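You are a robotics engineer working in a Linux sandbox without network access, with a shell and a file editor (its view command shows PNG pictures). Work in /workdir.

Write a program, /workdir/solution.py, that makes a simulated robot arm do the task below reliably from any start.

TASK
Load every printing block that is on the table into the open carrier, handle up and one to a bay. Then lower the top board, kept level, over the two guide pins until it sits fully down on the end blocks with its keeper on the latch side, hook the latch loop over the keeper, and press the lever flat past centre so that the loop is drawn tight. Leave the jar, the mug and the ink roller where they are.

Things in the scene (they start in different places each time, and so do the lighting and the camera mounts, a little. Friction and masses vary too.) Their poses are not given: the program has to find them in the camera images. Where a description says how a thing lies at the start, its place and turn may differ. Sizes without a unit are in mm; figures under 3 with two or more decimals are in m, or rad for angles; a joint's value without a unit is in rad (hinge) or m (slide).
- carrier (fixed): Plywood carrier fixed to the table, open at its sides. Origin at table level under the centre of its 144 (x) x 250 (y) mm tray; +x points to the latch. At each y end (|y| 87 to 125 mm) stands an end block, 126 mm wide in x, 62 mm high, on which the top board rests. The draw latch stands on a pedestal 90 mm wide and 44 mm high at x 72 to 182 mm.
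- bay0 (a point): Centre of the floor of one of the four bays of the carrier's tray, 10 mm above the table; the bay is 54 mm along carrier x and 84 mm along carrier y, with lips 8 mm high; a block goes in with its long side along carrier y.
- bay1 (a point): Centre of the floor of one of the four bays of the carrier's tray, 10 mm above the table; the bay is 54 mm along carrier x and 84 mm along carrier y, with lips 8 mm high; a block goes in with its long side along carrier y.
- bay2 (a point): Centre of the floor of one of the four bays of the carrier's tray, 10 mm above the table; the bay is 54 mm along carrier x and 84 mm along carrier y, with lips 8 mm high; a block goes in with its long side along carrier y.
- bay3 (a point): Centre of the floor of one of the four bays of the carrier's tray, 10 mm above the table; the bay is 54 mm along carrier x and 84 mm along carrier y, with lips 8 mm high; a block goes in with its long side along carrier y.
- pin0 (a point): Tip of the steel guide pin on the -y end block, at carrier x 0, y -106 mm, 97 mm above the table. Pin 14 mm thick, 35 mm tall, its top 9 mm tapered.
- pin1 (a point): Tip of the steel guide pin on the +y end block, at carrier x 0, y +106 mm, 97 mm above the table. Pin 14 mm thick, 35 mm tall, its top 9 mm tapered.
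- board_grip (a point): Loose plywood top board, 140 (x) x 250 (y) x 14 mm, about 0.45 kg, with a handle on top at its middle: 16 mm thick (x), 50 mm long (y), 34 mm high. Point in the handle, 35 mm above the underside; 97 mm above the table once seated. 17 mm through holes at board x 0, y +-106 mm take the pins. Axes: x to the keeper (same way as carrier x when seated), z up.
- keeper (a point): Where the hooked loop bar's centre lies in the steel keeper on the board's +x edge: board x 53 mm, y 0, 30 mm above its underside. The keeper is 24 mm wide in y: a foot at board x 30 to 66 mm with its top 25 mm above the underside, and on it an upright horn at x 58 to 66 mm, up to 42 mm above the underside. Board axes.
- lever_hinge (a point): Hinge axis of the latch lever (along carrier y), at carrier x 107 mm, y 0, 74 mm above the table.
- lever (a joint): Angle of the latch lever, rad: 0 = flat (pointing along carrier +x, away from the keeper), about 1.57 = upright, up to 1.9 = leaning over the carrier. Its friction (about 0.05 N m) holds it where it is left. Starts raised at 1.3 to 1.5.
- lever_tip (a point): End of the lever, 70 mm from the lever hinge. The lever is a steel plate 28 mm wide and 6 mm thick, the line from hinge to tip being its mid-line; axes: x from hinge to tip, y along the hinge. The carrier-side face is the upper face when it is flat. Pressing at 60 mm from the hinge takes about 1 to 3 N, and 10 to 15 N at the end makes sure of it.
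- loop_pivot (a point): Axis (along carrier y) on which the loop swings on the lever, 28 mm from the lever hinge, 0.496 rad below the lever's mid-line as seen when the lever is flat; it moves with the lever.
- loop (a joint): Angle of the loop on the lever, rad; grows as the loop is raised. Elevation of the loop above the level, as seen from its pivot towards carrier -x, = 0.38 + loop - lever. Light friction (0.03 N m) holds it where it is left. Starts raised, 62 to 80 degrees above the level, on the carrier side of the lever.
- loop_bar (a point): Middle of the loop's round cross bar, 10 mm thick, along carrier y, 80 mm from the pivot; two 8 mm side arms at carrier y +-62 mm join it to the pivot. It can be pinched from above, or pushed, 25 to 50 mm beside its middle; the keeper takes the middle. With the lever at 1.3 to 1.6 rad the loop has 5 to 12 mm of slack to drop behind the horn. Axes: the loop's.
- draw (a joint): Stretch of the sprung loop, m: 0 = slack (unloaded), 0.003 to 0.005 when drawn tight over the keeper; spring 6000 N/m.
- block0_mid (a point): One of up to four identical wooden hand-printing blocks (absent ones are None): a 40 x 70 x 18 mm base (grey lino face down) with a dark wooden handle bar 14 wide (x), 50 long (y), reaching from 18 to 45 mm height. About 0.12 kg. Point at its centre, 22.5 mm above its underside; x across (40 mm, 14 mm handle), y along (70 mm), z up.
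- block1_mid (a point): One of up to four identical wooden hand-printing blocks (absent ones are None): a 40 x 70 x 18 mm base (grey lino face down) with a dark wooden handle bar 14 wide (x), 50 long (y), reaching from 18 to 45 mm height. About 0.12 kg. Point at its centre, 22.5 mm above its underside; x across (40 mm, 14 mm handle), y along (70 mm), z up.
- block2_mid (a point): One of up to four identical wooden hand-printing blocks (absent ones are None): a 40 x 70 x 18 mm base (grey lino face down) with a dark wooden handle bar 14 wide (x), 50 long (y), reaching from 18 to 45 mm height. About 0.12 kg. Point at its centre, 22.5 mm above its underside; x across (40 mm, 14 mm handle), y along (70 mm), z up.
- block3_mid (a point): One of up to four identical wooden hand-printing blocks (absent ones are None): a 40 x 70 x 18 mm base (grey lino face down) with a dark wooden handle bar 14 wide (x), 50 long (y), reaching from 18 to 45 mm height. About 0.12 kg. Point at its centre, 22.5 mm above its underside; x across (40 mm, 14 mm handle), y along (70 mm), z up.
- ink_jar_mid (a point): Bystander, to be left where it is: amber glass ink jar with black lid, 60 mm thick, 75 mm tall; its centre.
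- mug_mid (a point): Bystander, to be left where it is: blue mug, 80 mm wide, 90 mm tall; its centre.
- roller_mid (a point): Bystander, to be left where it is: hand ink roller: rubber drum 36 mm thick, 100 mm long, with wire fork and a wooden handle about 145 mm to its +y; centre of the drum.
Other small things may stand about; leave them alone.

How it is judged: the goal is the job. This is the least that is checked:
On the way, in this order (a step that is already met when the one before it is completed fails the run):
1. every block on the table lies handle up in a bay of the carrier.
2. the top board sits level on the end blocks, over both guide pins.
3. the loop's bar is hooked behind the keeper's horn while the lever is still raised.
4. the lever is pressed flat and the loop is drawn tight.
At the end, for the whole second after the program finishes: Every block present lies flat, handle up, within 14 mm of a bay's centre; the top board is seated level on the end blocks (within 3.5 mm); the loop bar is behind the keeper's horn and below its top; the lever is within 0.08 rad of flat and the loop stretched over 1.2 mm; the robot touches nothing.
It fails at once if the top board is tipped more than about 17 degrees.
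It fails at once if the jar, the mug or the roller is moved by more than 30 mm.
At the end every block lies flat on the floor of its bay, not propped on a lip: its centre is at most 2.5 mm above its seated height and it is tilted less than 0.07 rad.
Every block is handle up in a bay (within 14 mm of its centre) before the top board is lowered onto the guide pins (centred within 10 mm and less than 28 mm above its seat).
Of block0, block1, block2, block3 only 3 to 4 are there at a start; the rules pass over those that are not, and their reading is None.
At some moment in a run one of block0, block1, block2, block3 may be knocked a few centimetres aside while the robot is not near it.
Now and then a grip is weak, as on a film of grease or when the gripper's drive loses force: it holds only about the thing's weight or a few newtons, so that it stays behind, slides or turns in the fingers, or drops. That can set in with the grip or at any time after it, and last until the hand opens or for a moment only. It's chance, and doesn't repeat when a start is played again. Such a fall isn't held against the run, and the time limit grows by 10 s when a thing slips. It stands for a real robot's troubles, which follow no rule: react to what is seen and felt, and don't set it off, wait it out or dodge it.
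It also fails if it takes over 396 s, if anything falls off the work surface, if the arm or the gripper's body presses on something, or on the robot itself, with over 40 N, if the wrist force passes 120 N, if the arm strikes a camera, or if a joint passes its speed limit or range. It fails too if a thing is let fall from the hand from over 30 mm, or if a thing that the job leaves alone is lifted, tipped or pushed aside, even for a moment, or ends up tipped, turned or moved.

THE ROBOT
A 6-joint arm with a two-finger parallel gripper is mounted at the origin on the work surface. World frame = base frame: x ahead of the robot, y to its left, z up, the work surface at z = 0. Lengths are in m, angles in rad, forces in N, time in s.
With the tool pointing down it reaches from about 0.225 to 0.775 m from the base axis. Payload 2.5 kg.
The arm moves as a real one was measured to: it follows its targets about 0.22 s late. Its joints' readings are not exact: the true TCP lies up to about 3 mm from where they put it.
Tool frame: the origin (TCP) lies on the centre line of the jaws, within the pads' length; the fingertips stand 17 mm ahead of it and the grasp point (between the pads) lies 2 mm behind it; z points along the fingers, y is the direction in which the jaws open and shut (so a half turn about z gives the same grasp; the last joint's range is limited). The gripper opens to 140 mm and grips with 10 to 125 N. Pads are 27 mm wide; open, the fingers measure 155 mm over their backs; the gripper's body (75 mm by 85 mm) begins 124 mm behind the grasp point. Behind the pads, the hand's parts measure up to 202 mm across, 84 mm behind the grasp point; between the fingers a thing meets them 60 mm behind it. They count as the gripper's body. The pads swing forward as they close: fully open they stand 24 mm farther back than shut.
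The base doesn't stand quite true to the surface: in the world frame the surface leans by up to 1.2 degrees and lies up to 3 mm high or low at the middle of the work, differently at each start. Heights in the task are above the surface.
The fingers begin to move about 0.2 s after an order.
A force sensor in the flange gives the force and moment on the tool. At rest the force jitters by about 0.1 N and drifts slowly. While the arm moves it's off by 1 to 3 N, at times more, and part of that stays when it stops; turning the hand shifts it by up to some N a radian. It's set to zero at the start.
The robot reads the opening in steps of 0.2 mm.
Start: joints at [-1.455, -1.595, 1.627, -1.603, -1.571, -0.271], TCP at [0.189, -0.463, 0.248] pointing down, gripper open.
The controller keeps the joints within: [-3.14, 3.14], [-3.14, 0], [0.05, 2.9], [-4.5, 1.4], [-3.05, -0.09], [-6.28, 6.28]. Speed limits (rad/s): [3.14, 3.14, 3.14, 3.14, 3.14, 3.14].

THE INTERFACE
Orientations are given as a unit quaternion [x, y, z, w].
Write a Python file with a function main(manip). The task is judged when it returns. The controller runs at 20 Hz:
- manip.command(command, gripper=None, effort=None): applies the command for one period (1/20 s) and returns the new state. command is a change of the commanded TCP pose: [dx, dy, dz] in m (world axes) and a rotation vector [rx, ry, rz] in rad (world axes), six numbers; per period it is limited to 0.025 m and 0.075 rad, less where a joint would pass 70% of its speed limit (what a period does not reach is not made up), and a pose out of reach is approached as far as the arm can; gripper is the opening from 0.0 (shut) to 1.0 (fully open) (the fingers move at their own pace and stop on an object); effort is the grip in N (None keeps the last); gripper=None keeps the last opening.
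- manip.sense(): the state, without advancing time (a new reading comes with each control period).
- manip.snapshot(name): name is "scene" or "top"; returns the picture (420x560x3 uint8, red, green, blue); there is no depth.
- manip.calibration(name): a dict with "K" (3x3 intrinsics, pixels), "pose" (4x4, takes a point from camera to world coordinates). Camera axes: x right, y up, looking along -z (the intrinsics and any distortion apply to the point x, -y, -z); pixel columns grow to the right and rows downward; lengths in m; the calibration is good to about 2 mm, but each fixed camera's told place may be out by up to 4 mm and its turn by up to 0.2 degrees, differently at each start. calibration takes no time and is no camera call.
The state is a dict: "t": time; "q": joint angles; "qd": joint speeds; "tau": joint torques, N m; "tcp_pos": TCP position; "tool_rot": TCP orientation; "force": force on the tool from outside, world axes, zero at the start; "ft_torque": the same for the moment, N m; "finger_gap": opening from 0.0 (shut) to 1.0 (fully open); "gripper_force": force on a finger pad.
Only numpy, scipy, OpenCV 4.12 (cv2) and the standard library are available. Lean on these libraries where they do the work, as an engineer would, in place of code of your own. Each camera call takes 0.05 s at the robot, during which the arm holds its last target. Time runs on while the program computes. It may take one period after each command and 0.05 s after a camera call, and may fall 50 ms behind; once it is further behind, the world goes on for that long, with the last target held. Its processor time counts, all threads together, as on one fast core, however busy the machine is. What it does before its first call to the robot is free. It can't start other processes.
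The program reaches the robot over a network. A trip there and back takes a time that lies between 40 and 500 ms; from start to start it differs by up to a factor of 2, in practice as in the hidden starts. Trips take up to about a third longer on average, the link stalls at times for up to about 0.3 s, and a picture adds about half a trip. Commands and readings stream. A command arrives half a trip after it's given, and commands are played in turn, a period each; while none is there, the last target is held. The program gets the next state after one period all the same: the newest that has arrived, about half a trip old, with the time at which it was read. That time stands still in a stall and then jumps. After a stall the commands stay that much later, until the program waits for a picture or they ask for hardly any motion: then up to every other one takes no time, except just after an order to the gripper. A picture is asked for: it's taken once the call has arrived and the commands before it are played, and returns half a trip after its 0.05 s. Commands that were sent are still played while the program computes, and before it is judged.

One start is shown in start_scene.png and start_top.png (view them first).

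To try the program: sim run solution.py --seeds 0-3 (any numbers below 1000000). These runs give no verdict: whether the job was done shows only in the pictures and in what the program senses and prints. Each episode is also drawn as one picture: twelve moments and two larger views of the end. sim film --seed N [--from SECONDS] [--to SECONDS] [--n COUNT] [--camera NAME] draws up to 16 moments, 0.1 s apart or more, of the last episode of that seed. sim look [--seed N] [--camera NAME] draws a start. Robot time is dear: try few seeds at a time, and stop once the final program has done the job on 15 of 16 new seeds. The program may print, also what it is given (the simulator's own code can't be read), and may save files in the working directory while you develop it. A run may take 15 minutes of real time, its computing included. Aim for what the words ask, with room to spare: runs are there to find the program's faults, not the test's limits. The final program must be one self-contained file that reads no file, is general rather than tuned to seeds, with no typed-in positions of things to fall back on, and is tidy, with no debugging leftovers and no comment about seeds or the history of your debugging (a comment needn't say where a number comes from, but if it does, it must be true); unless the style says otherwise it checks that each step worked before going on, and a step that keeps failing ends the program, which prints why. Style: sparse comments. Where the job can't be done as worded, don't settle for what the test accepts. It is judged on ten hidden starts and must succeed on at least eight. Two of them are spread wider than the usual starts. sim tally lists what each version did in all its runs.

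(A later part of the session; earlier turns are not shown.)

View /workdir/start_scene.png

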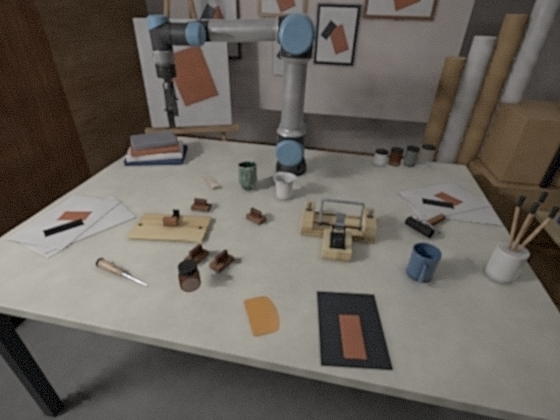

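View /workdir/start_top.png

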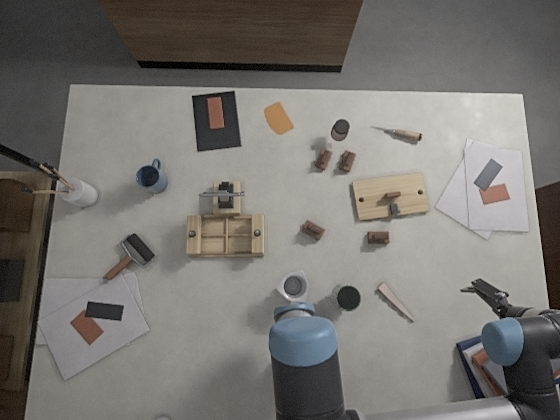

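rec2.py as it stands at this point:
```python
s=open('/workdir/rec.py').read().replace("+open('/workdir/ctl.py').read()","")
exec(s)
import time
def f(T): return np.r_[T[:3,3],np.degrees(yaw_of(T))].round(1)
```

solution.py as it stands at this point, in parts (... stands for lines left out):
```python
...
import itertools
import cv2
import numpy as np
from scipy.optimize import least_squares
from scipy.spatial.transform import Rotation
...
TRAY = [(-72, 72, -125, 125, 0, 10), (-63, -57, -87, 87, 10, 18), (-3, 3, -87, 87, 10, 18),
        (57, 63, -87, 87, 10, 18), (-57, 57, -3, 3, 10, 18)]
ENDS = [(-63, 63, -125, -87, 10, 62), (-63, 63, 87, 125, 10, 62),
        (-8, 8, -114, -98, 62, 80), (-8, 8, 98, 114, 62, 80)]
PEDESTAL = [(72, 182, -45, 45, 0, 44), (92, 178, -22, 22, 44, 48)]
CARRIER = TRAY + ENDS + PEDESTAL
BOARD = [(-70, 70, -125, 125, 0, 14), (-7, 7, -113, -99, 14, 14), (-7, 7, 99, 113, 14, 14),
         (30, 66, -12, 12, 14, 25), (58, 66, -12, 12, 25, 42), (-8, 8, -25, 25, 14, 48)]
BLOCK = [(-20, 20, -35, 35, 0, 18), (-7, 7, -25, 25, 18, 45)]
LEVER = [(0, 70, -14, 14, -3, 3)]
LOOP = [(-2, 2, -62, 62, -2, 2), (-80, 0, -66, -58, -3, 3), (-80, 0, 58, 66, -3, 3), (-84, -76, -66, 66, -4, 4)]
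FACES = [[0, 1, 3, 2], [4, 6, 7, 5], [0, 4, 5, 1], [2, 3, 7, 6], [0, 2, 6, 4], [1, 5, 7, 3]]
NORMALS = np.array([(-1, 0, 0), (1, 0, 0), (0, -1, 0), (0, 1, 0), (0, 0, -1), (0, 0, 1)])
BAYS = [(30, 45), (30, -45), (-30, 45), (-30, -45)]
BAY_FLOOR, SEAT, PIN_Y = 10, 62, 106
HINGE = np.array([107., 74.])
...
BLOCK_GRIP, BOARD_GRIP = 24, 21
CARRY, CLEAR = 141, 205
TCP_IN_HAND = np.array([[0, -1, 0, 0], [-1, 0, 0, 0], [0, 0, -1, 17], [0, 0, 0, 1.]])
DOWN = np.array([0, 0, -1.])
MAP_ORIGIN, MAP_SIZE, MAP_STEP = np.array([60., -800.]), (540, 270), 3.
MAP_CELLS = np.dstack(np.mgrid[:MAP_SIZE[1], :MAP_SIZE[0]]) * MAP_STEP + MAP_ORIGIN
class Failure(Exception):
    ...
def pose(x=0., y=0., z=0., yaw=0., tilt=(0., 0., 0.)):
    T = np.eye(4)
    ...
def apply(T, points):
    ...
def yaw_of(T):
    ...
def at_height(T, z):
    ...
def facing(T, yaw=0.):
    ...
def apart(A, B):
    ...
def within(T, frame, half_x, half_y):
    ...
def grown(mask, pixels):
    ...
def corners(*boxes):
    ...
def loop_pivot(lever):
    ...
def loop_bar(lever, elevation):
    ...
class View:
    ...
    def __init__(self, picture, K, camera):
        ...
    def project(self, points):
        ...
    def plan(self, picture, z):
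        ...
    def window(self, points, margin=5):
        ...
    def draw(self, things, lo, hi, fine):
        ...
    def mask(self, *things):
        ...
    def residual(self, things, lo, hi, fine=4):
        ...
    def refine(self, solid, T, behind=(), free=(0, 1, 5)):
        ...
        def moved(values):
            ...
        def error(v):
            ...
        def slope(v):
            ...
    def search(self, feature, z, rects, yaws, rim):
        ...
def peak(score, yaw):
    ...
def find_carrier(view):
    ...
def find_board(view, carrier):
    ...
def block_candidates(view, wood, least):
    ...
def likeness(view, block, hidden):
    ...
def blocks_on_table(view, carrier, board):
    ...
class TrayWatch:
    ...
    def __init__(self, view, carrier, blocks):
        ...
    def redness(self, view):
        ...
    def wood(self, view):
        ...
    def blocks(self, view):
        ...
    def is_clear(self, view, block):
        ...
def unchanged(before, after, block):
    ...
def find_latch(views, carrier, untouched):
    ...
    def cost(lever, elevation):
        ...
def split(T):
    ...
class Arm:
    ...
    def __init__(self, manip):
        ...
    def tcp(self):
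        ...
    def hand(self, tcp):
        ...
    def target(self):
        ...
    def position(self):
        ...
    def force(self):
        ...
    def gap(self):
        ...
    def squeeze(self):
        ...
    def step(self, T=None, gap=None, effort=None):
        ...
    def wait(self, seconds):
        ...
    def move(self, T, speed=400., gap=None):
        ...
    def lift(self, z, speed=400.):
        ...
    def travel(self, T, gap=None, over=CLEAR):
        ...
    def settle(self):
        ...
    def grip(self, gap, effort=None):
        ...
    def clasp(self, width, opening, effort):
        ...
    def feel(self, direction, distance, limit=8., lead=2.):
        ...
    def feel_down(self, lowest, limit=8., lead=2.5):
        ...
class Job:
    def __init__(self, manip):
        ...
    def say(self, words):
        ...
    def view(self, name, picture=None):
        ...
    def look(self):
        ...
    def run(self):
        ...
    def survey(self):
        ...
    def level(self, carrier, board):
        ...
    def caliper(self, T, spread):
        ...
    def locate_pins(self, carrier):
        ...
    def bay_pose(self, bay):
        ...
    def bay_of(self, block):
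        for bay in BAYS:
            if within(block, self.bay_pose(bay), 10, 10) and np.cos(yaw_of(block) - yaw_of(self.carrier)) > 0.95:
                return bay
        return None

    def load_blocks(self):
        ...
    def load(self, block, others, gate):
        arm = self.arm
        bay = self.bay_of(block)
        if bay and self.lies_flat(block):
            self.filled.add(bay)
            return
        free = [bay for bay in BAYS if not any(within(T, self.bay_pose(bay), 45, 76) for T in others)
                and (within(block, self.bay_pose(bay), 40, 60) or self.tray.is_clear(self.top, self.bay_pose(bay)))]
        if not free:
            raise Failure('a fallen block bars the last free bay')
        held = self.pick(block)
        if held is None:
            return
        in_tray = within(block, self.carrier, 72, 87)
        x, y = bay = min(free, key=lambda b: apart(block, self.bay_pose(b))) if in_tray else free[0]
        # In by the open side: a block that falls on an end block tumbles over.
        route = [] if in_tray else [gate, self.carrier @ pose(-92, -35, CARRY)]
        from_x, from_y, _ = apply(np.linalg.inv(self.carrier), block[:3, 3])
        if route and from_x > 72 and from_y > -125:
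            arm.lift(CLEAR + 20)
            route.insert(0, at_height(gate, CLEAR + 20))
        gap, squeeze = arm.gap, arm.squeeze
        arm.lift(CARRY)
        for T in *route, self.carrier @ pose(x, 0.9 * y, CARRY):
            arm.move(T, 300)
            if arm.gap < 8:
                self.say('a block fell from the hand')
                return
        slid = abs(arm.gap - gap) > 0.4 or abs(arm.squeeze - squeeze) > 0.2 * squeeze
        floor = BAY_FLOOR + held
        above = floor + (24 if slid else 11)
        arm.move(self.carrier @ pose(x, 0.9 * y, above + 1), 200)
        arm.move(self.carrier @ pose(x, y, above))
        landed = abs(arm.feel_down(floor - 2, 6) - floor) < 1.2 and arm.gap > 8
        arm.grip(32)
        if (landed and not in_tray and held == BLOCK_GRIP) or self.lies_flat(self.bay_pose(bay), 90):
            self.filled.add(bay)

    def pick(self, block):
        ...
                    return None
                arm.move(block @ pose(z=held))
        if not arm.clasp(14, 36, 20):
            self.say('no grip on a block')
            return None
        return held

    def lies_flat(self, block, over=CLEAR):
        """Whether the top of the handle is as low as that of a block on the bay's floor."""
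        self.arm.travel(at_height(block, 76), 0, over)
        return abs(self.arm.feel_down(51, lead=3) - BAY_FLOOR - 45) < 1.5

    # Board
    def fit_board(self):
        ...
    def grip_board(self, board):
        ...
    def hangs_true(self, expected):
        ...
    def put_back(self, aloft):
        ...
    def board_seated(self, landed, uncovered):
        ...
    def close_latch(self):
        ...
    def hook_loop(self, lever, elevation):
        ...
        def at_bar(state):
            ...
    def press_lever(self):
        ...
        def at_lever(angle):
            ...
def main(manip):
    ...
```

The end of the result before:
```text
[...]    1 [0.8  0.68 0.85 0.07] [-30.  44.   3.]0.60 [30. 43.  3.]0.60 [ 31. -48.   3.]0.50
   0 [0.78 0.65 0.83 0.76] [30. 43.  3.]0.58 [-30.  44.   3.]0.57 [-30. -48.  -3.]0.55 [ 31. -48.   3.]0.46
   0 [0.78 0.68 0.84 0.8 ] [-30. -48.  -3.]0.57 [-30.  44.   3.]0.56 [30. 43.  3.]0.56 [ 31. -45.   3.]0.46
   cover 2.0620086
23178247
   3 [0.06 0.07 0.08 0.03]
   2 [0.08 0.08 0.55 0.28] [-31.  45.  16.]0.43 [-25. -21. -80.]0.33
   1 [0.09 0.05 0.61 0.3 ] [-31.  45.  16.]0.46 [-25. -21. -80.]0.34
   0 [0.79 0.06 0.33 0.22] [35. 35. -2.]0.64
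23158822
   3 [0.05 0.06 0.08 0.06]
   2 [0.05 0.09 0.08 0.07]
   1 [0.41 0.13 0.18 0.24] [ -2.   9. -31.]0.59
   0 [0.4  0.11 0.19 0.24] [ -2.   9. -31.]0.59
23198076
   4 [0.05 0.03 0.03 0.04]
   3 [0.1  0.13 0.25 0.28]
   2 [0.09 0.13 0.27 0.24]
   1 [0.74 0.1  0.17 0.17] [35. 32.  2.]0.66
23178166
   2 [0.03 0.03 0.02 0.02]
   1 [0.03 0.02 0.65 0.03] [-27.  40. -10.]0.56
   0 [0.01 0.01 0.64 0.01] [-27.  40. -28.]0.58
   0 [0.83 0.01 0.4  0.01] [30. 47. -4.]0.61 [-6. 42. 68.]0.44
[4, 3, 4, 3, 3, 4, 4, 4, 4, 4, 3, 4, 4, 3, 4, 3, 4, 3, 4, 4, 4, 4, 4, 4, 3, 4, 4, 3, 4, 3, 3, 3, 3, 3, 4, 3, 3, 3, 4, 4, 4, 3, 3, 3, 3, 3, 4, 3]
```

```bash
cd /workdir; cat vis.py ctl.py > solution.py; cat solution.py wrap.py > dev.py;  sim run dev.py --seeds 100,102,115,122,124,132 | grep -v 'blocks \[\]'
```

```text
seed 100: ran (241.03 s, 6.62 s of it while the program computed)
  peaks (forces smoothed over 0.04 s; joint_speed as a share of its limit): {'wrist_N': 41.84, 'joint_speed': 0.47}
  printed:
       [58] blocks_on_table [[148.0, -246.3, -1.0], [44.3, -226.7, -0.0], [118.3, -342.1, 1.5], [-77.9, -355.3, 0.1]]
     58.4 s: 4 blocks to load
       [63] blocks_on_table [[118.7, -342.1, 1.5], [148.0, -245.9, -1.0], [-78.0, -355.3, 0.1], [76.5, -209.3, 0.0]]
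       [88] feel_down 34.1 gap 13.0
       [92] blocks_on_table [[148.6, -246.2, -1.0], [118.3, -342.2, 1.5], [-77.9, -355.8, 0.1]]
       [92] blocks [[32.2, 41.3, -0.1]]
       [108] feel_down 34.1 gap 12.9
       [112] blocks_on_table [[148.5, -246.2, -1.0], [118.7, -342.2, 1.5]]
       [112] blocks [[32.2, 41.3, -0.1], [36.0, -43.1, 0.3]]
       [131] feel_down 33.9 gap 13.0
       [135] blocks_on_table [[118.8, -342.3, 1.5]]
       [135] blocks [[-28.5, 41.1, -0.1], [32.2, 41.3, -0.1], [36.0, -43.1, 0.3]]
       [153] feel_down 33.9 gap 13.0
       [157] blocks_on_table []
       [157] blocks [[-28.5, 41.1, -0.1], [-27.6, -43.8, -0.1], [32.2, 41.3, -0.1], [36.0, -43.1, 0.3]]
    157.4 s: the blocks are loaded
       [174] blocks [[-28.5, 41.1, -0.1], [-27.6, -43.8, -0.1], [32.2, 41.3, -0.1], [39.0, -42.7, 0.2]]
       hang [-0.114  0.746 -2.504  0.    -0.009 -0.001  0.   ]
       [194] feel_down 83.2 gap 13.5
    198.3 s: the board is seated
       [198] find_latch [  1.45    1.217  95.454 171.876]
       [221] find_latch [ 0.9    0.093 53.094 92.463]
       [234] feel_down 76.9 gap 0.0
       [237] find_latch [-0.1    0.41  56.803 90.171]
    237.4 s: the latch is closed
    /workdir/data/r24869004.pk
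seed 102: ran (236.8 s, 5.46 s of it while the program computed)
  peaks (forces smoothed over 0.04 s; joint_speed as a share of its limit): {'wrist_N': 48.22, 'joint_speed': 0.55}
  printed:
       [60] blocks_on_table [[-9.2, -547.9, 0.2], [77.0, -247.0, -1.3], [334.1, -317.4, 0.1]]
     59.9 s: 3 blocks to load
       [64] blocks_on_table [[-9.2, -547.8, 0.2], [108.0, -214.5, -1.3], [334.1, -317.3, 0.1]]
       [93] feel_down 34.0 gap 13.0
       [97] blocks_on_table [[-9.2, -547.8, 0.2], [334.2, -317.4, 0.1]]
       [97] blocks [[26.5, 38.7, -0.0]]
       [114] feel_down 33.9 gap 13.0
       [119] blocks_on_table [[334.2, -317.3, 0.1]]
       [119] blocks [[27.4, -42.5, -0.0], [26.2, 41.7, -0.0]]
       [138] feel_down 32.0 gap 13.0
       [147] feel_down 54.8 gap 0.0
       [151] blocks_on_table []
       [151] blocks [[-28.1, 43.1, -0.0], [27.4, -42.5, -0.0], [29.2, 42.0, -0.0]]
    151.0 s: the blocks are loaded
       [169] blocks [[-28.3, 46.1, -0.0], [30.4, -42.2, -0.1], [29.0, 45.0, -0.0]]
       hang [-0.213  2.483 -2.277  0.    -0.014 -0.001  0.   ]
       [189] feel_down 83.1 gap 13.5
    193.2 s: the board is seated
       [193] find_latch [  1.3     1.167  94.97  167.719]
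       [216] find_latch [ 0.95   0.043 52.239 89.745]
       [230] feel_down 76.8 gap 0.0
       [233] find_latch [-0.1    0.41  56.803 90.171]
    233.2 s: the latch is closed
    /workdir/data/r24848250.pk
seed 115: ran (247.81 s, 6.28 s of it while the program computed)
  peaks (forces smoothed over 0.04 s; joint_speed as a share of its limit): {'wrist_N': 36.57, 'joint_speed': 0.49}
  printed:
       [63] blocks_on_table [[-114.5, -293.1, -0.1], [22.9, -257.6, -1.4], [122.2, -152.7, -0.0]]
     63.0 s: 3 blocks to load
       [67] blocks_on_table [[-114.5, -293.0, -0.1], [23.0, -257.6, -1.5], [98.7, -103.5, -0.0]]
       [101] feel_down 32.0 gap 13.3
       [111] feel_down 54.9 gap 0.0
       [114] blocks_on_table [[-114.6, -293.0, -0.2], [22.9, -257.6, -1.4]]
       [114] blocks [[30.8, 42.9, -0.0]]
       [131] feel_down 34.1 gap 13.0
       [135] blocks_on_table [[22.9, -257.7, -1.5]]
       [135] blocks [[30.8, 42.9, -0.0], [30.2, -44.9, 0.1]]
       [155] feel_down 34.0 gap 13.0
       [160] blocks_on_table []
       [160] blocks [[-29.4, 45.5, -0.0], [30.2, -44.9, -0.0], [30.8, 42.9, -0.0]]
    159.7 s: the blocks are loaded
       [178] blocks [[-29.4, 45.5, 0.1], [30.8, 42.9, -0.0], [30.2, -44.9, 0.1]]
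       hang [ 0.372  2.57   0.115  0.     0.002 -0.     0.   ]
       [198] feel_down 83.1 gap 13.5
    202.4 s: the board is seated
       [202] find_latch [  1.25    1.277 104.218 169.732]
       [226] find_latch [ 1.     0.027 51.547 89.655]
       [240] feel_down 76.9 gap 0.0
       [244] find_latch [-0.1    0.41  56.803 90.171]
    243.9 s: the latch is closed
    /workdir/data/r24864744.pk
seed 122: ran (234.26 s, 6.64 s of it while the program computed)
  peaks (forces smoothed over 0.04 s; joint_speed as a share of its limit): {'wrist_N': 36.27, 'joint_speed': 0.47}
  printed:
       [58] blocks_on_table [[-113.2, -349.7, 1.2], [136.1, -171.5, 0.5], [131.1, -378.5, -1.1]]
     57.8 s: 3 blocks to load
       [62] blocks_on_table [[-113.0, -349.7, 1.2], [133.6, -302.9, -1.1], [136.2, -172.2, 0.5]]
       [80] feel_down 34.1 gap 13.0
       [84] blocks_on_table [[133.3, -303.1, -1.1], [136.4, -172.1, 0.5]]
       [84] blocks [[29.3, 43.1, 0.0]]
     94.9 s: a block fell from the hand
       [97] blocks_on_table [[133.6, -302.9, -1.1], [134.5, -172.8, 0.5]]
       [97] blocks [[29.3, 43.1, -0.1]]
       [115] feel_down 33.9 gap 13.0
       [119] blocks_on_table [[133.6, -303.0, -1.1]]
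       [119] blocks [[29.3, 43.1, -0.1], [28.2, -44.7, -0.1]]
       [146] feel_down 33.8 gap 13.0
       [151] blocks_on_table []
       [151] blocks [[-31.0, 41.6, -0.1], [29.3, 43.1, -0.1], [28.2, -44.7, 0.0]]
    150.5 s: the blocks are loaded
       [168] blocks [[-31.0, 41.6, -0.1], [29.3, 43.1, -0.1], [27.8, -41.8, 0.0]]
       hang [-0.512  4.09  -1.469 -0.    -0.007 -0.001  0.   ]
       [187] feel_down 83.2 gap 13.5
    190.8 s: the board is seated
       [191] find_latch [  1.35    1.167  93.938 168.665]
       [213] find_latch [ 1.     0.017 51.53  88.855]
       [227] feel_down 77.0 gap 0.0
       [230] find_latch [-0.1    0.393 56.282 88.944]
    230.5 s: the latch is closed
    /workdir/data/r24853811.pk
seed 124: ran (262.26 s, 8.87 s of it while the program computed)
  peaks (forces smoothed over 0.04 s; joint_speed as a share of its limit): {'wrist_N': 37.17, 'joint_speed': 0.47}
  printed:
       [59] blocks_on_table [[-217.6, -238.7, 0.0], [37.5, -279.7, 0.6], [-36.9, -227.0, -0.7], [102.8, -171.0, -0.5]]
     59.4 s: 4 blocks to load
       [63] blocks_on_table [[37.4, -279.9, 0.6], [-36.6, -227.1, -0.7], [-269.9, -212.7, 0.0], [102.8, -170.9, -0.5]]
     73.7 s: a block fell from the hand
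       [76] blocks_on_table [[37.5, -279.9, 0.6], [-37.4, -226.5, -0.7], [-269.7, -212.7, 0.0], [102.9, -171.0, -0.5]]
     85.7 s: a block fell from the hand
       [88] blocks_on_table [[37.5, -280.1, 0.6], [-269.8, -212.7, 0.0], [-37.8, -225.8, -0.7], [103.1, -171.0, -0.5]]
       [106] feel_down 34.0 gap 13.0
       [110] blocks_on_table [[37.8, -280.0, 0.6], [-270.1, -212.7, 0.0], [103.1, -170.9, -0.5]]
       [110] blocks [[31.1, 40.9, 0.1]]
       [127] feel_down 33.9 gap 13.0
       [131] blocks_on_table [[-270.3, -212.7, 0.0], [103.0, -171.1, -0.5]]
       [131] blocks [[31.5, 43.9, 0.1], [29.4, -46.5, -0.0]]
       [156] feel_down 33.8 gap 13.0
       [160] blocks_on_table [[103.1, -171.0, -0.5]]
       [160] blocks [[31.5, 43.9, 0.1], [29.8, -43.6, -0.0], [-29.5, 39.3, -0.0]]
       [177] feel_down 34.0 gap 13.0
       [181] blocks_on_table []
       [181] blocks [[31.5, 43.9, -0.0], [-30.8, -45.2, -0.0], [29.4, -46.5, -0.0], [-29.1, 42.3, -0.0]]
    181.1 s: the blocks are loaded
       [200] blocks [[31.5, 43.9, 0.1], [-30.8, -45.2, -0.0], [-29.1, 42.3, -0.0], [29.4, -46.5, -0.0]]
       hang [ 0.443  3.603  1.013  0.     0.008 -0.001  0.   ]
       [218] feel_down 83.1 gap 13.5
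    222.4 s: the board is seated
       [222] find_latch [  1.55    1.14   87.427 171.034]
       [242] find_latch [ 0.9    0.077 52.981 91.134]
       [255] feel_down 76.8 gap 0.0
       [259] find_latch [-0.1    0.42  57.125 90.903]
    258.7 s: the latch is closed
    /workdir/data/r25113884.pk
seed 132: ran (265.72 s, 7.07 s of it while the program computed)
  peaks (forces smoothed over 0.04 s; joint_speed as a share of its limit): {'wrist_N': 36.46, 'joint_speed': 0.5}
  printed:
       [62] blocks_on_table [[3.3, -280.9, 1.2], [-34.4, -438.8, -1.5], [-98.2, -257.4, 0.2], [-175.2, -455.6, -0.3]]
     61.6 s: 4 blocks to load
       [66] blocks_on_table [[3.4, -281.1, 1.2], [-34.3, -438.7, -1.5], [-97.8, -257.8, 0.2], [-174.8, -455.0, -0.3]]
       [84] feel_down 34.1 gap 12.9
       [89] blocks_on_table [[3.0, -280.7, 1.2], [-34.3, -438.7, -1.5], [-174.9, -455.0, -0.3]]
       [89] blocks [[29.8, 44.3, 0.0]]
       [109] feel_down 32.0 gap 13.0
       [118] feel_down 54.9 gap 0.0
       [122] blocks_on_table [[-34.3, -438.7, -1.5], [-174.7, -454.5, -0.3]]
       [122] blocks [[30.4, 47.2, -0.1], [32.2, -47.5, 0.0]]
       [142] feel_down 32.0 gap 13.0
       [152] feel_down 54.9 gap 0.0
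       [156] blocks_on_table [[-174.8, -454.5, -0.3]]
       [156] blocks [[-28.4, 42.2, -0.1], [29.3, -47.0, 0.0], [29.8, 44.3, 0.0]]
       [173] feel_down 34.0 gap 13.0
       [178] blocks_on_table []
       [178] blocks [[-28.4, -46.1, 0.0], [-30.8, 45.6, -0.1], [29.8, 44.3, 0.0], [32.2, -47.5, 0.0]]
    177.7 s: the blocks are loaded
       [195] blocks [[-27.9, 45.1, -0.1], [-28.4, -46.1, 0.0], [30.4, 47.2, -0.1], [32.7, -44.5, 0.0]]
       hang [ 0.478  2.761 -1.003  0.     0.012 -0.002  0.   ]
       [216] feel_down 83.1 gap 13.5
    220.2 s: the board is seated
       [220] find_latch [  1.5     1.167  90.577 171.177]
       [244] find_latch [ 0.95   0.11  52.647 95.062]
       [258] feel_down 77.0 gap 0.0
       [262] find_latch [-0.1    0.453 58.253 93.32 ]
    261.7 s: the latch is closed
    /workdir/data/r25093668.pk
seed 100 drawn, picture: /workdir/pics/film_67_100.png
seed 102 drawn, picture: /workdir/pics/film_67_102.png
seed 115 drawn, picture: /workdir/pics/film_67_115.png
seed 122 drawn, picture: /workdir/pics/film_67_122.png
seed 124 drawn, picture: /workdir/pics/film_67_124.png
seed 132 drawn, picture: /workdir/pics/film_67_132.png
6 run
```

```bash
cd /workdir; cat > t10.py <<'E'
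from rec2 import *
trace(load(25093668),106,109.5,5)
ims=[]
for n in (24869004,24848250,24864744,25093668):
    r=load(n);C=r['carrier'];B=r['board'];v=view(r,0);first=blocks_on_table(v,C,B);F=TrayWatch(v,C,first)
    tops=[k for k,p in enumerate(r['pics']) if p[1]=='top'];k=tops[-4];v=view(r,k);w=F.wood(v)
    print(np.array([w[v.mask((BLOCK,C@pose(*b,10)))].mean() for b in BAYS]),F.hue,F.faintest)
    ims.append(crop(r,k,C[:3,3],42,5));r['pics'][k]=(0,'top',np.dstack([w*190]*3));ims.append(crop(r,k,C[:3,3],42,5,[(BLOCK,T) for T in F.blocks(v)]))
sheet(ims,4)
E
python3 t10.py 2>/dev/null
```

View /workdir/pics/z.png

```text
106.11 [ 29.87 -45.    40.85] [ 0.47 -0.21 -1.22] [ 0.04  0.01 -0.01] 13.0 21.4
106.34 [ 29.87 -45.    39.92] [ 0.68 -0.41 -1.1 ] [ 0.03  0.02 -0.  ] 13.0 21.4
106.59 [ 29.87 -44.99  39.43] [ 0.2  -0.23 -1.14] [0.02 0.01 0.01] 13.0 21.4
106.74 [ 29.88 -45.    38.98] [ 0.23 -0.31 -1.04] [0.02 0.02 0.  ] 13.0 21.4
107.08 [ 29.86 -45.    37.46] [ 0.7  -0.38 -1.43] [ 0.02  0.02 -0.01] 13.0 21.4
107.34 [ 29.87 -45.    36.87] [ 0.32 -0.26 -1.18] [ 0.02  0.   -0.  ] 13.0 21.4
107.59 [ 29.88 -45.    36.27] [ 0.26  0.07 -1.28] [ 0.02  0.01 -0.01] 13.0 21.4
107.84 [ 29.86 -45.01  35.02] [ 0.68  0.06 -1.42] [ 0.02  0.01 -0.01] 13.0 21.4
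108.07 [ 29.87 -45.    34.34] [ 0.35 -0.27 -0.99] [ 0.02  0.02 -0.  ] 13.0 21.4
108.27 [ 29.99 -45.    34.07] [-1.14 -0.2   3.38] [-0.02  0.42 -0.01] 13.0 21.9
108.58 [ 30.01 -44.98  32.84] [-0.84 -0.72  3.46] [ 0.02  0.43 -0.  ] 13.0 22.6
108.86 [ 30.02 -44.97  32.24] [-0.8  -1.08  3.38] [0.03 0.44 0.  ] 13.0 22.9
109.08 [ 30.02 -44.97  32.17] [-0.63 -1.19  3.24] [0.03 0.44 0.01] 13.0 22.9
109.33 [ 30.02 -44.97  32.16] [-0.72 -1.    3.37] [0.03 0.44 0.01] 13.0 22.9
[0.63 0.55 0.79 0.7 ] 0.8156273 0.018569339
[0.68 0.67 0.88 0.06] 0.84467006 0.019069249
[0.77 0.72 0.86 0.06] 0.8219 0.030105598
[0.75 0.7  0.77 0.72] 1.1008208 0.028357182
```

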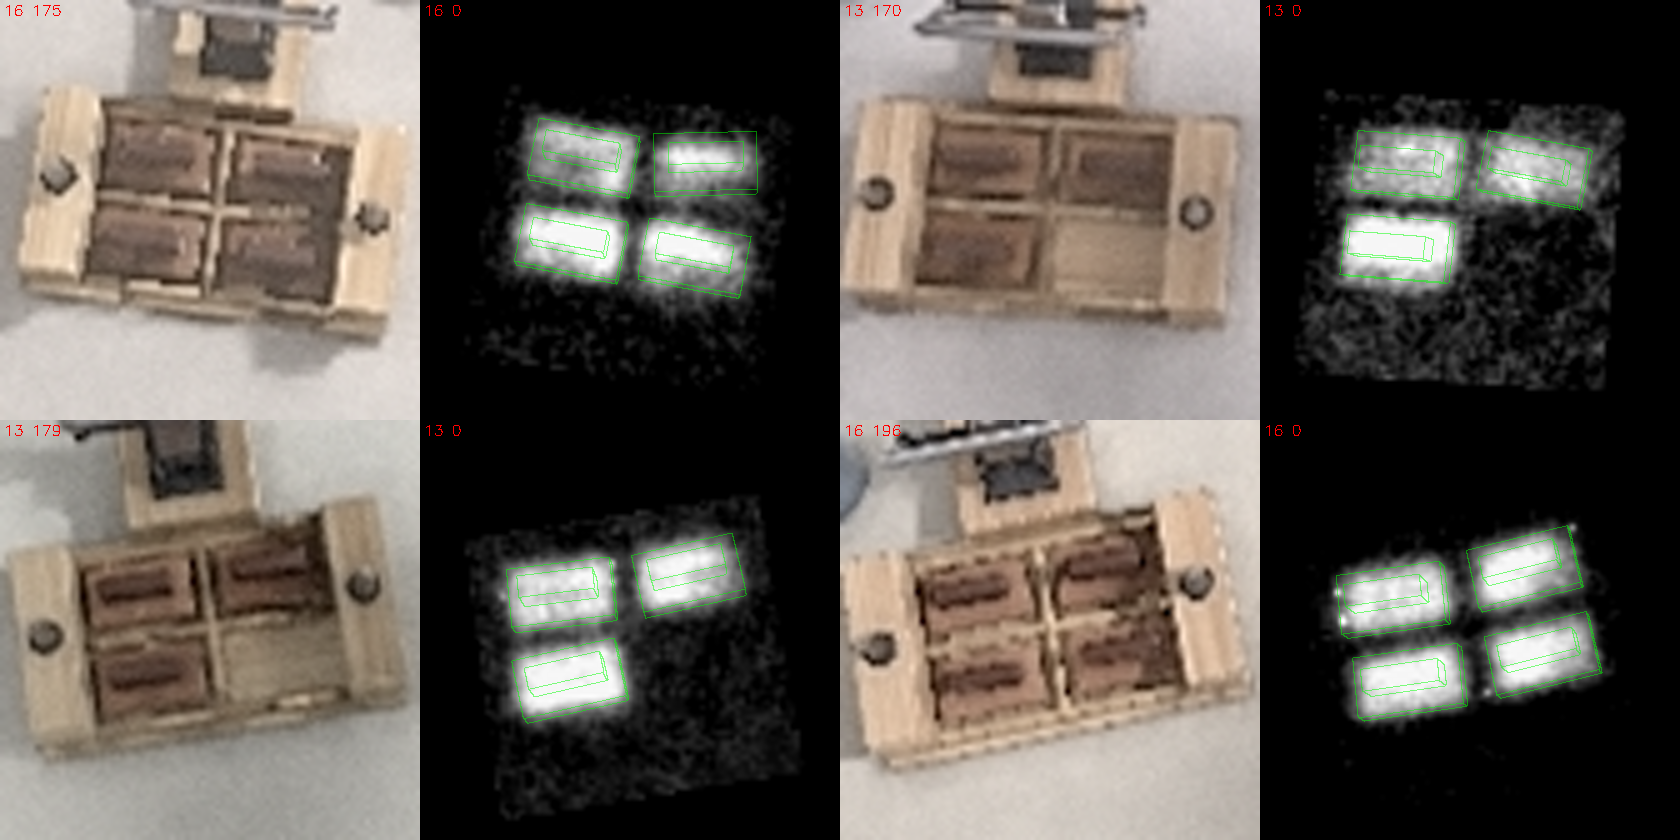

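```bash
cd /workdir; python3 - <<'E'
s=open('ctl.py').read()
s=s.replace("self.bay_pose(bay), 10, 10) and np.cos(yaw_of(block) - yaw_of(self.carrier)) > 0.95","self.bay_pose(bay), 14, 14) and np.cos(yaw_of(block) - yaw_of(self.carrier)) > 0.9")
s=s.replace("if bay and self.lies_flat(block):","if bay and self.lies_flat(bay):").replace("self.lies_flat(self.bay_pose(bay), 90)","self.lies_flat(bay, 90)")
s=s.replace("def lies_flat(self, block, over","def lies_flat(self, bay, over").replace("self.arm.travel(at_height(block, 76), 0, over)","self.arm.travel(at_height(self.bay_pose(bay), 76), 0, over)")
s=s.replace("- BAY_FLOOR - 45) < 1.5","- BAY_FLOOR - 45) < 1.2").replace("feel_down(floor - 2, 6)","feel_down(floor - 2, 4)")
open('ctl.py','w').write(s)
E
cat > inj1.py <<'E'

def inject(W,jobs):
    S={'n':0,'at':None,'k':0,'off':-99}
    rng=np.random.default_rng()
    _clasp=Arm.clasp
    def clasp(s,w,o,e):
        r=_clasp(s,w,o,e)
        if r and w==14 and S['n']<4 and S.get('skip',0)==0:
            S['n']+=1;S['at']=S['k']+int(rng.uniform(1.0,4.6)*20)
        return r
    Arm.clasp=clasp
    class X(W):
        def command(s,c,g=None,e=None):
            S['k']+=1
            if S['k']==S['at']:
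                g=.2;S['off']=S['k'];print('   DROP at',apply(np.linalg.inv(jobs[0].carrier),jobs[0].arm.target[:3,3]).round(),'v',round(np.linalg.norm(c[:3])*2e4))
            if S['k']==S['off']+7:g=0
            st=W.command(s,c,g,e)
            if 8<S['k']-S['off']<26: st=dict(st,finger_gap=0.,gripper_force=0.)
            return st
    return X
E
cat vis.py ctl.py > solution.py; cat solution.py inj1.py wrap.py > dev.py;  sim run dev.py --seeds 104-107 | grep -v 'blocks \[\]\|find_latch\|hang'
```

```text
seed 104: ran (330.15 s, 9.28 s of it while the program computed)
  peaks (forces smoothed over 0.04 s; joint_speed as a share of its limit): {'wrist_N': 49.67, 'joint_speed': 0.59}
  printed:
       [62] blocks_on_table [[55.8, -562.5, 1.0], [108.7, -253.9, -1.0], [348.7, -352.9, -1.2], [269.6, -258.6, -0.3]]
     62.5 s: 4 blocks to load
       [67] blocks_on_table [[55.3, -562.5, 1.0], [158.8, -262.6, -1.0], [348.6, -352.9, -1.2], [269.9, -258.3, -0.3]]
       DROP at [  80. -234.  141.] v 213
     88.2 s: a block fell from the hand
       [91] blocks_on_table [[55.8, -562.5, 1.0], [50.3, -226.0, -0.6], [348.6, -352.9, -1.2], [269.7, -258.4, -0.2]]
       DROP at [  -1. -207.  141.] v 212
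    110.6 s: a block fell from the hand
       [113] blocks_on_table [[55.9, -562.4, 1.0], [348.5, -353.1, -1.2], [269.9, -258.2, -0.3], [-27.1, -187.3, -0.4]]
       DROP at [30. 45. 45.] v 0
       [137] feel_down 45.1 gap 0.0
       [145] feel_down 54.9 gap 0.0
       [149] blocks_on_table [[55.9, -562.5, 1.0], [348.6, -352.9, -1.2], [269.8, -258.4, -0.2]]
       [149] blocks [[28.6, 40.3, -0.0]]
       DROP at [ -90. -173.  141.] v 34
    161.5 s: a block fell from the hand
       [165] blocks_on_table [[55.7, -562.5, 1.0], [348.8, -352.9, -1.2], [-101.8, -173.6, 0.0]]
       [165] blocks [[28.1, 43.2, -0.0]]
       [190] feel_down 33.9 gap 13.0
       [195] blocks_on_table [[55.8, -562.3, 1.0], [348.8, -352.9, -1.2]]
       [195] blocks [[30.2, -44.6, -0.0], [31.1, 43.7, -0.0]]
       [213] feel_down 34.0 gap 13.0
       [217] blocks_on_table [[348.6, -353.0, -1.2]]
       [217] blocks [[-32.1, 39.5, -0.0], [30.2, -44.6, -0.0], [31.1, 43.7, -0.0]]
       [238] feel_down 33.8 gap 13.0
       [242] blocks_on_table []
       [242] blocks [[-29.6, 43.0, -0.0], [31.1, 43.7, -0.0], [30.2, -44.6, -0.0], [-30.9, -42.3, -0.0]]
    242.2 s: the blocks are loaded
       [260] blocks [[-29.6, 43.0, -0.0], [-31.4, -39.4, 0.1], [31.1, 43.7, -0.0], [27.3, -45.1, -0.0]]
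       [280] feel_down 83.2 gap 13.5
    284.9 s: the board is seated
       [322] feel_down 76.8 gap 0.0
    326.1 s: the latch is closed
    /workdir/data/r26493790.pk
seed 105: ran (267.47 s, 8.58 s of it while the program computed)
  peaks (forces smoothed over 0.04 s; joint_speed as a share of its limit): {'wrist_N': 38.73, 'joint_speed': 0.49}
  printed:
       [52] blocks_on_table [[-22.2, -453.5, 0.1], [137.3, -291.8, 0.7], [36.5, -312.3, -0.9], [196.2, -190.0, 1.5]]
     52.3 s: 4 blocks to load
       [57] blocks_on_table [[-64.0, -435.3, 0.1], [137.6, -291.8, 0.7], [36.0, -312.7, -0.9], [195.8, -190.3, 1.5]]
       DROP at [ -92. -172.  141.] v 10
     67.6 s: a block fell from the hand
       [70] blocks_on_table [[-64.1, -435.3, 0.1], [137.4, -291.7, 0.7], [-108.5, -157.7, 0.0], [195.8, -190.2, 1.5]]
       DROP at [30. 45. 45.] v 0
       [90] feel_down 43.1 gap 0.0
       [97] feel_down 54.9 gap 0.0
       [100] blocks_on_table [[-64.1, -435.4, 0.1], [137.6, -291.6, 0.7], [195.8, -190.3, 1.5]]
       [100] blocks [[31.3, 45.8, -0.1]]
       DROP at [-92. -58. 141.] v 192
    111.5 s: a block fell from the hand
       [114] blocks_on_table [[-64.1, -435.4, 0.1], [195.7, -190.3, 1.5], [-105.7, -28.9, -0.1]]
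       [114] blocks [[-98.2, -31.4, -0.0], [31.3, 45.8, -0.1]]
       DROP at [ 30. -43.  59.] v 33
       [135] feel_down 54.9 gap 0.0
       [142] feel_down 54.9 gap 0.0
       [145] blocks_on_table [[-64.1, -435.4, 0.1], [195.8, -190.1, 1.5]]
       [145] blocks [[31.3, 45.8, -0.1], [27.8, -44.2, -0.1]]
       [167] feel_down 34.1 gap 13.0
       [171] blocks_on_table [[195.8, -190.2, 1.5]]
       [171] blocks [[-28.7, 40.1, -0.1], [31.3, 45.8, -0.1], [27.8, -44.2, -0.1]]
       [189] feel_down 34.0 gap 13.0
       [193] blocks_on_table []
       [193] blocks [[-28.7, 40.1, -0.1], [31.3, 45.8, -0.1], [30.7, -47.2, -0.1], [-29.3, -46.9, 0.1]]
    192.5 s: the blocks are loaded
       [209] blocks [[-28.7, 43.1, -0.1], [31.3, 45.8, 0.1], [30.8, -44.2, -0.1], [-29.3, -49.9, 0.1]]
       [226] feel_down 83.2 gap 13.5
    229.6 s: the board is seated
       [261] feel_down 76.9 gap 0.0
    264.2 s: the latch is closed
    /workdir/data/r26427664.pk
seed 106: ran (355.77 s, 10.62 s of it while the program computed)
  peaks (forces smoothed over 0.04 s; joint_speed as a share of its limit): {'wrist_N': 41.1, 'joint_speed': 0.6}
  printed:
       [62] blocks_on_table [[-37.2, -413.6, 0.1], [141.0, -477.9, 0.9], [59.5, -268.6, -0.4], [-11.8, -522.5, -0.6]]
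     61.7 s: 4 blocks to load
       [66] blocks_on_table [[-37.2, -413.6, 0.2], [203.5, -452.5, 0.9], [-11.8, -522.4, -0.6], [59.6, -268.6, -0.4]]
       DROP at [-91. -34. 141.] v 82
     78.9 s: a block fell from the hand
       [82] blocks_on_table [[-37.4, -413.4, 0.1], [203.5, -452.6, 0.9], [-11.9, -522.3, -0.6]]
       [82] blocks [[-99.8, -17.0, 0.0]]
    103.8 s: no grip on a block
       [107] blocks_on_table [[-37.3, -413.5, 0.1], [203.5, -452.4, 0.9], [-12.1, -522.3, -0.6]]
       [107] blocks [[-99.8, -20.0, 0.0]]
    128.1 s: no grip on a block
       [132] blocks_on_table [[-37.3, -413.4, 0.1], [203.5, -452.4, 0.9], [-12.1, -522.4, -0.6]]
       [132] blocks [[-99.8, -20.0, 0.0]]
    152.4 s: no grip on a block
       [156] blocks_on_table [[-37.2, -413.5, 0.1], [203.6, -452.4, 0.9], [-12.1, -522.2, -0.6]]
       [156] blocks [[-99.8, -20.0, 0.0]]
    177.3 s: no grip on a block
       [181] blocks_on_table [[-37.3, -413.5, 0.1], [203.6, -452.3, 0.9], [-12.3, -522.3, -0.6]]
       [181] blocks [[-99.8, -20.0, 0.0]]
    201.8 s: no grip on a block
       [205] blocks_on_table [[-37.3, -413.5, 0.1], [203.4, -452.6, 0.9], [-12.1, -522.3, -0.6]]
       [205] blocks [[-99.8, -20.0, 0.0]]
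    226.3 s: no grip on a block
       [230] blocks_on_table [[-37.3, -413.4, 0.1], [203.4, -452.5, 0.9], [-12.1, -522.5, -0.6]]
       [230] blocks [[-99.8, -17.0, 0.0]]
    250.9 s: no grip on a block
       [254] blocks_on_table [[-37.2, -413.4, 0.1], [203.4, -452.3, 0.9], [-11.8, -522.3, -0.6]]
       [254] blocks [[-99.8, -20.0, 0.0]]
    275.4 s: no grip on a block
       [279] blocks_on_table [[-37.2, -413.6, 0.1], [203.4, -452.4, 0.9], [-12.2, -522.2, -0.6]]
       [279] blocks [[-99.8, -17.0, 0.0]]
    299.6 s: no grip on a block
       [303] blocks_on_table [[-37.3, -413.4, 0.1], [203.5, -452.5, 0.9], [-12.1, -522.3, -0.6], [-130.5, -20.2, -0.5]]
       [303] blocks [[-99.8, -20.0, 0.0]]
    324.6 s: no grip on a block
       [328] blocks_on_table [[-37.3, -413.6, 0.1], [203.7, -452.4, 0.9], [-11.9, -522.3, -0.6], [-141.5, -14.3, -0.5]]
       [328] blocks [[-99.9, -11.0, 0.0]]
    348.9 s: no grip on a block
    352.3 s: stopped: a block could not be found handle up and brought into a bay
    /workdir/data/r26501582.pk
seed 107: stopped at 91.48 s: the force at the wrist passed 120 N (91.48 s, 3.59 s of it while the program computed)
  peaks (forces smoothed over 0.04 s; joint_speed as a share of its limit): {'wrist_N': 120.57, 'joint_speed': 0.5}
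  printed:
       [55] blocks_on_table [[49.9, -304.9, -0.7], [132.6, -368.3, -0.7], [185.7, -501.4, -0.5], [42.3, -524.2, -0.4]]
     54.7 s: 4 blocks to load
       [59] blocks_on_table [[49.7, -304.9, -0.7], [132.2, -368.4, -0.8], [208.9, -466.8, -0.4], [42.4, -524.2, -0.4]]
       DROP at [ -63. -199.  141.] v 173
     70.3 s: a block fell from the hand
       [73] blocks_on_table [[132.7, -368.2, -0.7], [209.0, -467.0, -0.4], [-76.7, -183.9, -0.1], [42.3, -523.9, -0.4]]
       DROP at [ 30.  40. 132.] v 133
    Traceback (most recent call last):
      File "/workdir/dev.py", line 853, in main
        try:_main(W())
            ~~~~~^^^^^
      File "/workdir/dev.py", line 796, in main
        job.run()
        ~~~~~~~^^
      File "/workdir/dev.py", line 469, in run
        self.load_blocks()
        ~~~~~~~~~~~~~~~~^^
      File "/workdir/dev.py", line 573, in load_blocks
        self.load(block, [T for T in blocks if T is not block], gate)
        ~~~~~~~~~^^^^^^^^^^^^^^^^^^^^^^^^^^^^^^^^^^^^^^^^^^^^^^^^^^^^
      File "/workdir/dev.py", line 613, in load
        landed = abs(arm.feel_down(floor - 2, 4) - floor) < 1.2 and arm.gap > 8
                     ~~~~~~~~~~~~~^^^^^^^^^^^^^^
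      File "/workdir/dev.py", line 840, in w
        r=fn(*a,**k);print('   [%.0f]'%jobs[0].arm.state['t'],n,fmt(a,r));return r
      File "/workdir/dev.py", line 436, in feel_down
        contact = self.feel(DOWN, self.target[2, 3] - lowest, limit, lead)
      File "/workdir/dev.py", line 420, in feel
        self.settle()
        ~~~~~~~~~~~^^
      File "/workdir/dev.py", line 386, in settle
        self.step()
        ~~~~~~~~~^^
      File "/workdir/dev.py", line 348, in step
        self.state = self.manip.command(np.r_[(tcp - self.sent)[:3, 3] / 1000, turn],
                     ~~~~~~~~~~~~~~~~~~^^^^^^^^^^^^^^^^^^^^^^^^^^^^^^^^^^^^^^^^^^^^^^
      File "/workdir/dev.py", line 816, in command
        st=W.command(s,c,g,e)
      File "/workdir/dev.py", line 834, in command
        st=m.command(c,g,e);rec['log'].append((np.array(c),g,e,st));return st
    Over: ended
    
    /workdir/data/r26202243.pk
seed 104 drawn, picture: /workdir/pics/film_71_104.png
seed 105 drawn, picture: /workdir/pics/film_71_105.png
seed 106 drawn, picture: /workdir/pics/film_71_106.png
seed 107 drawn, picture: /workdir/pics/film_71_107.png
4 run
```

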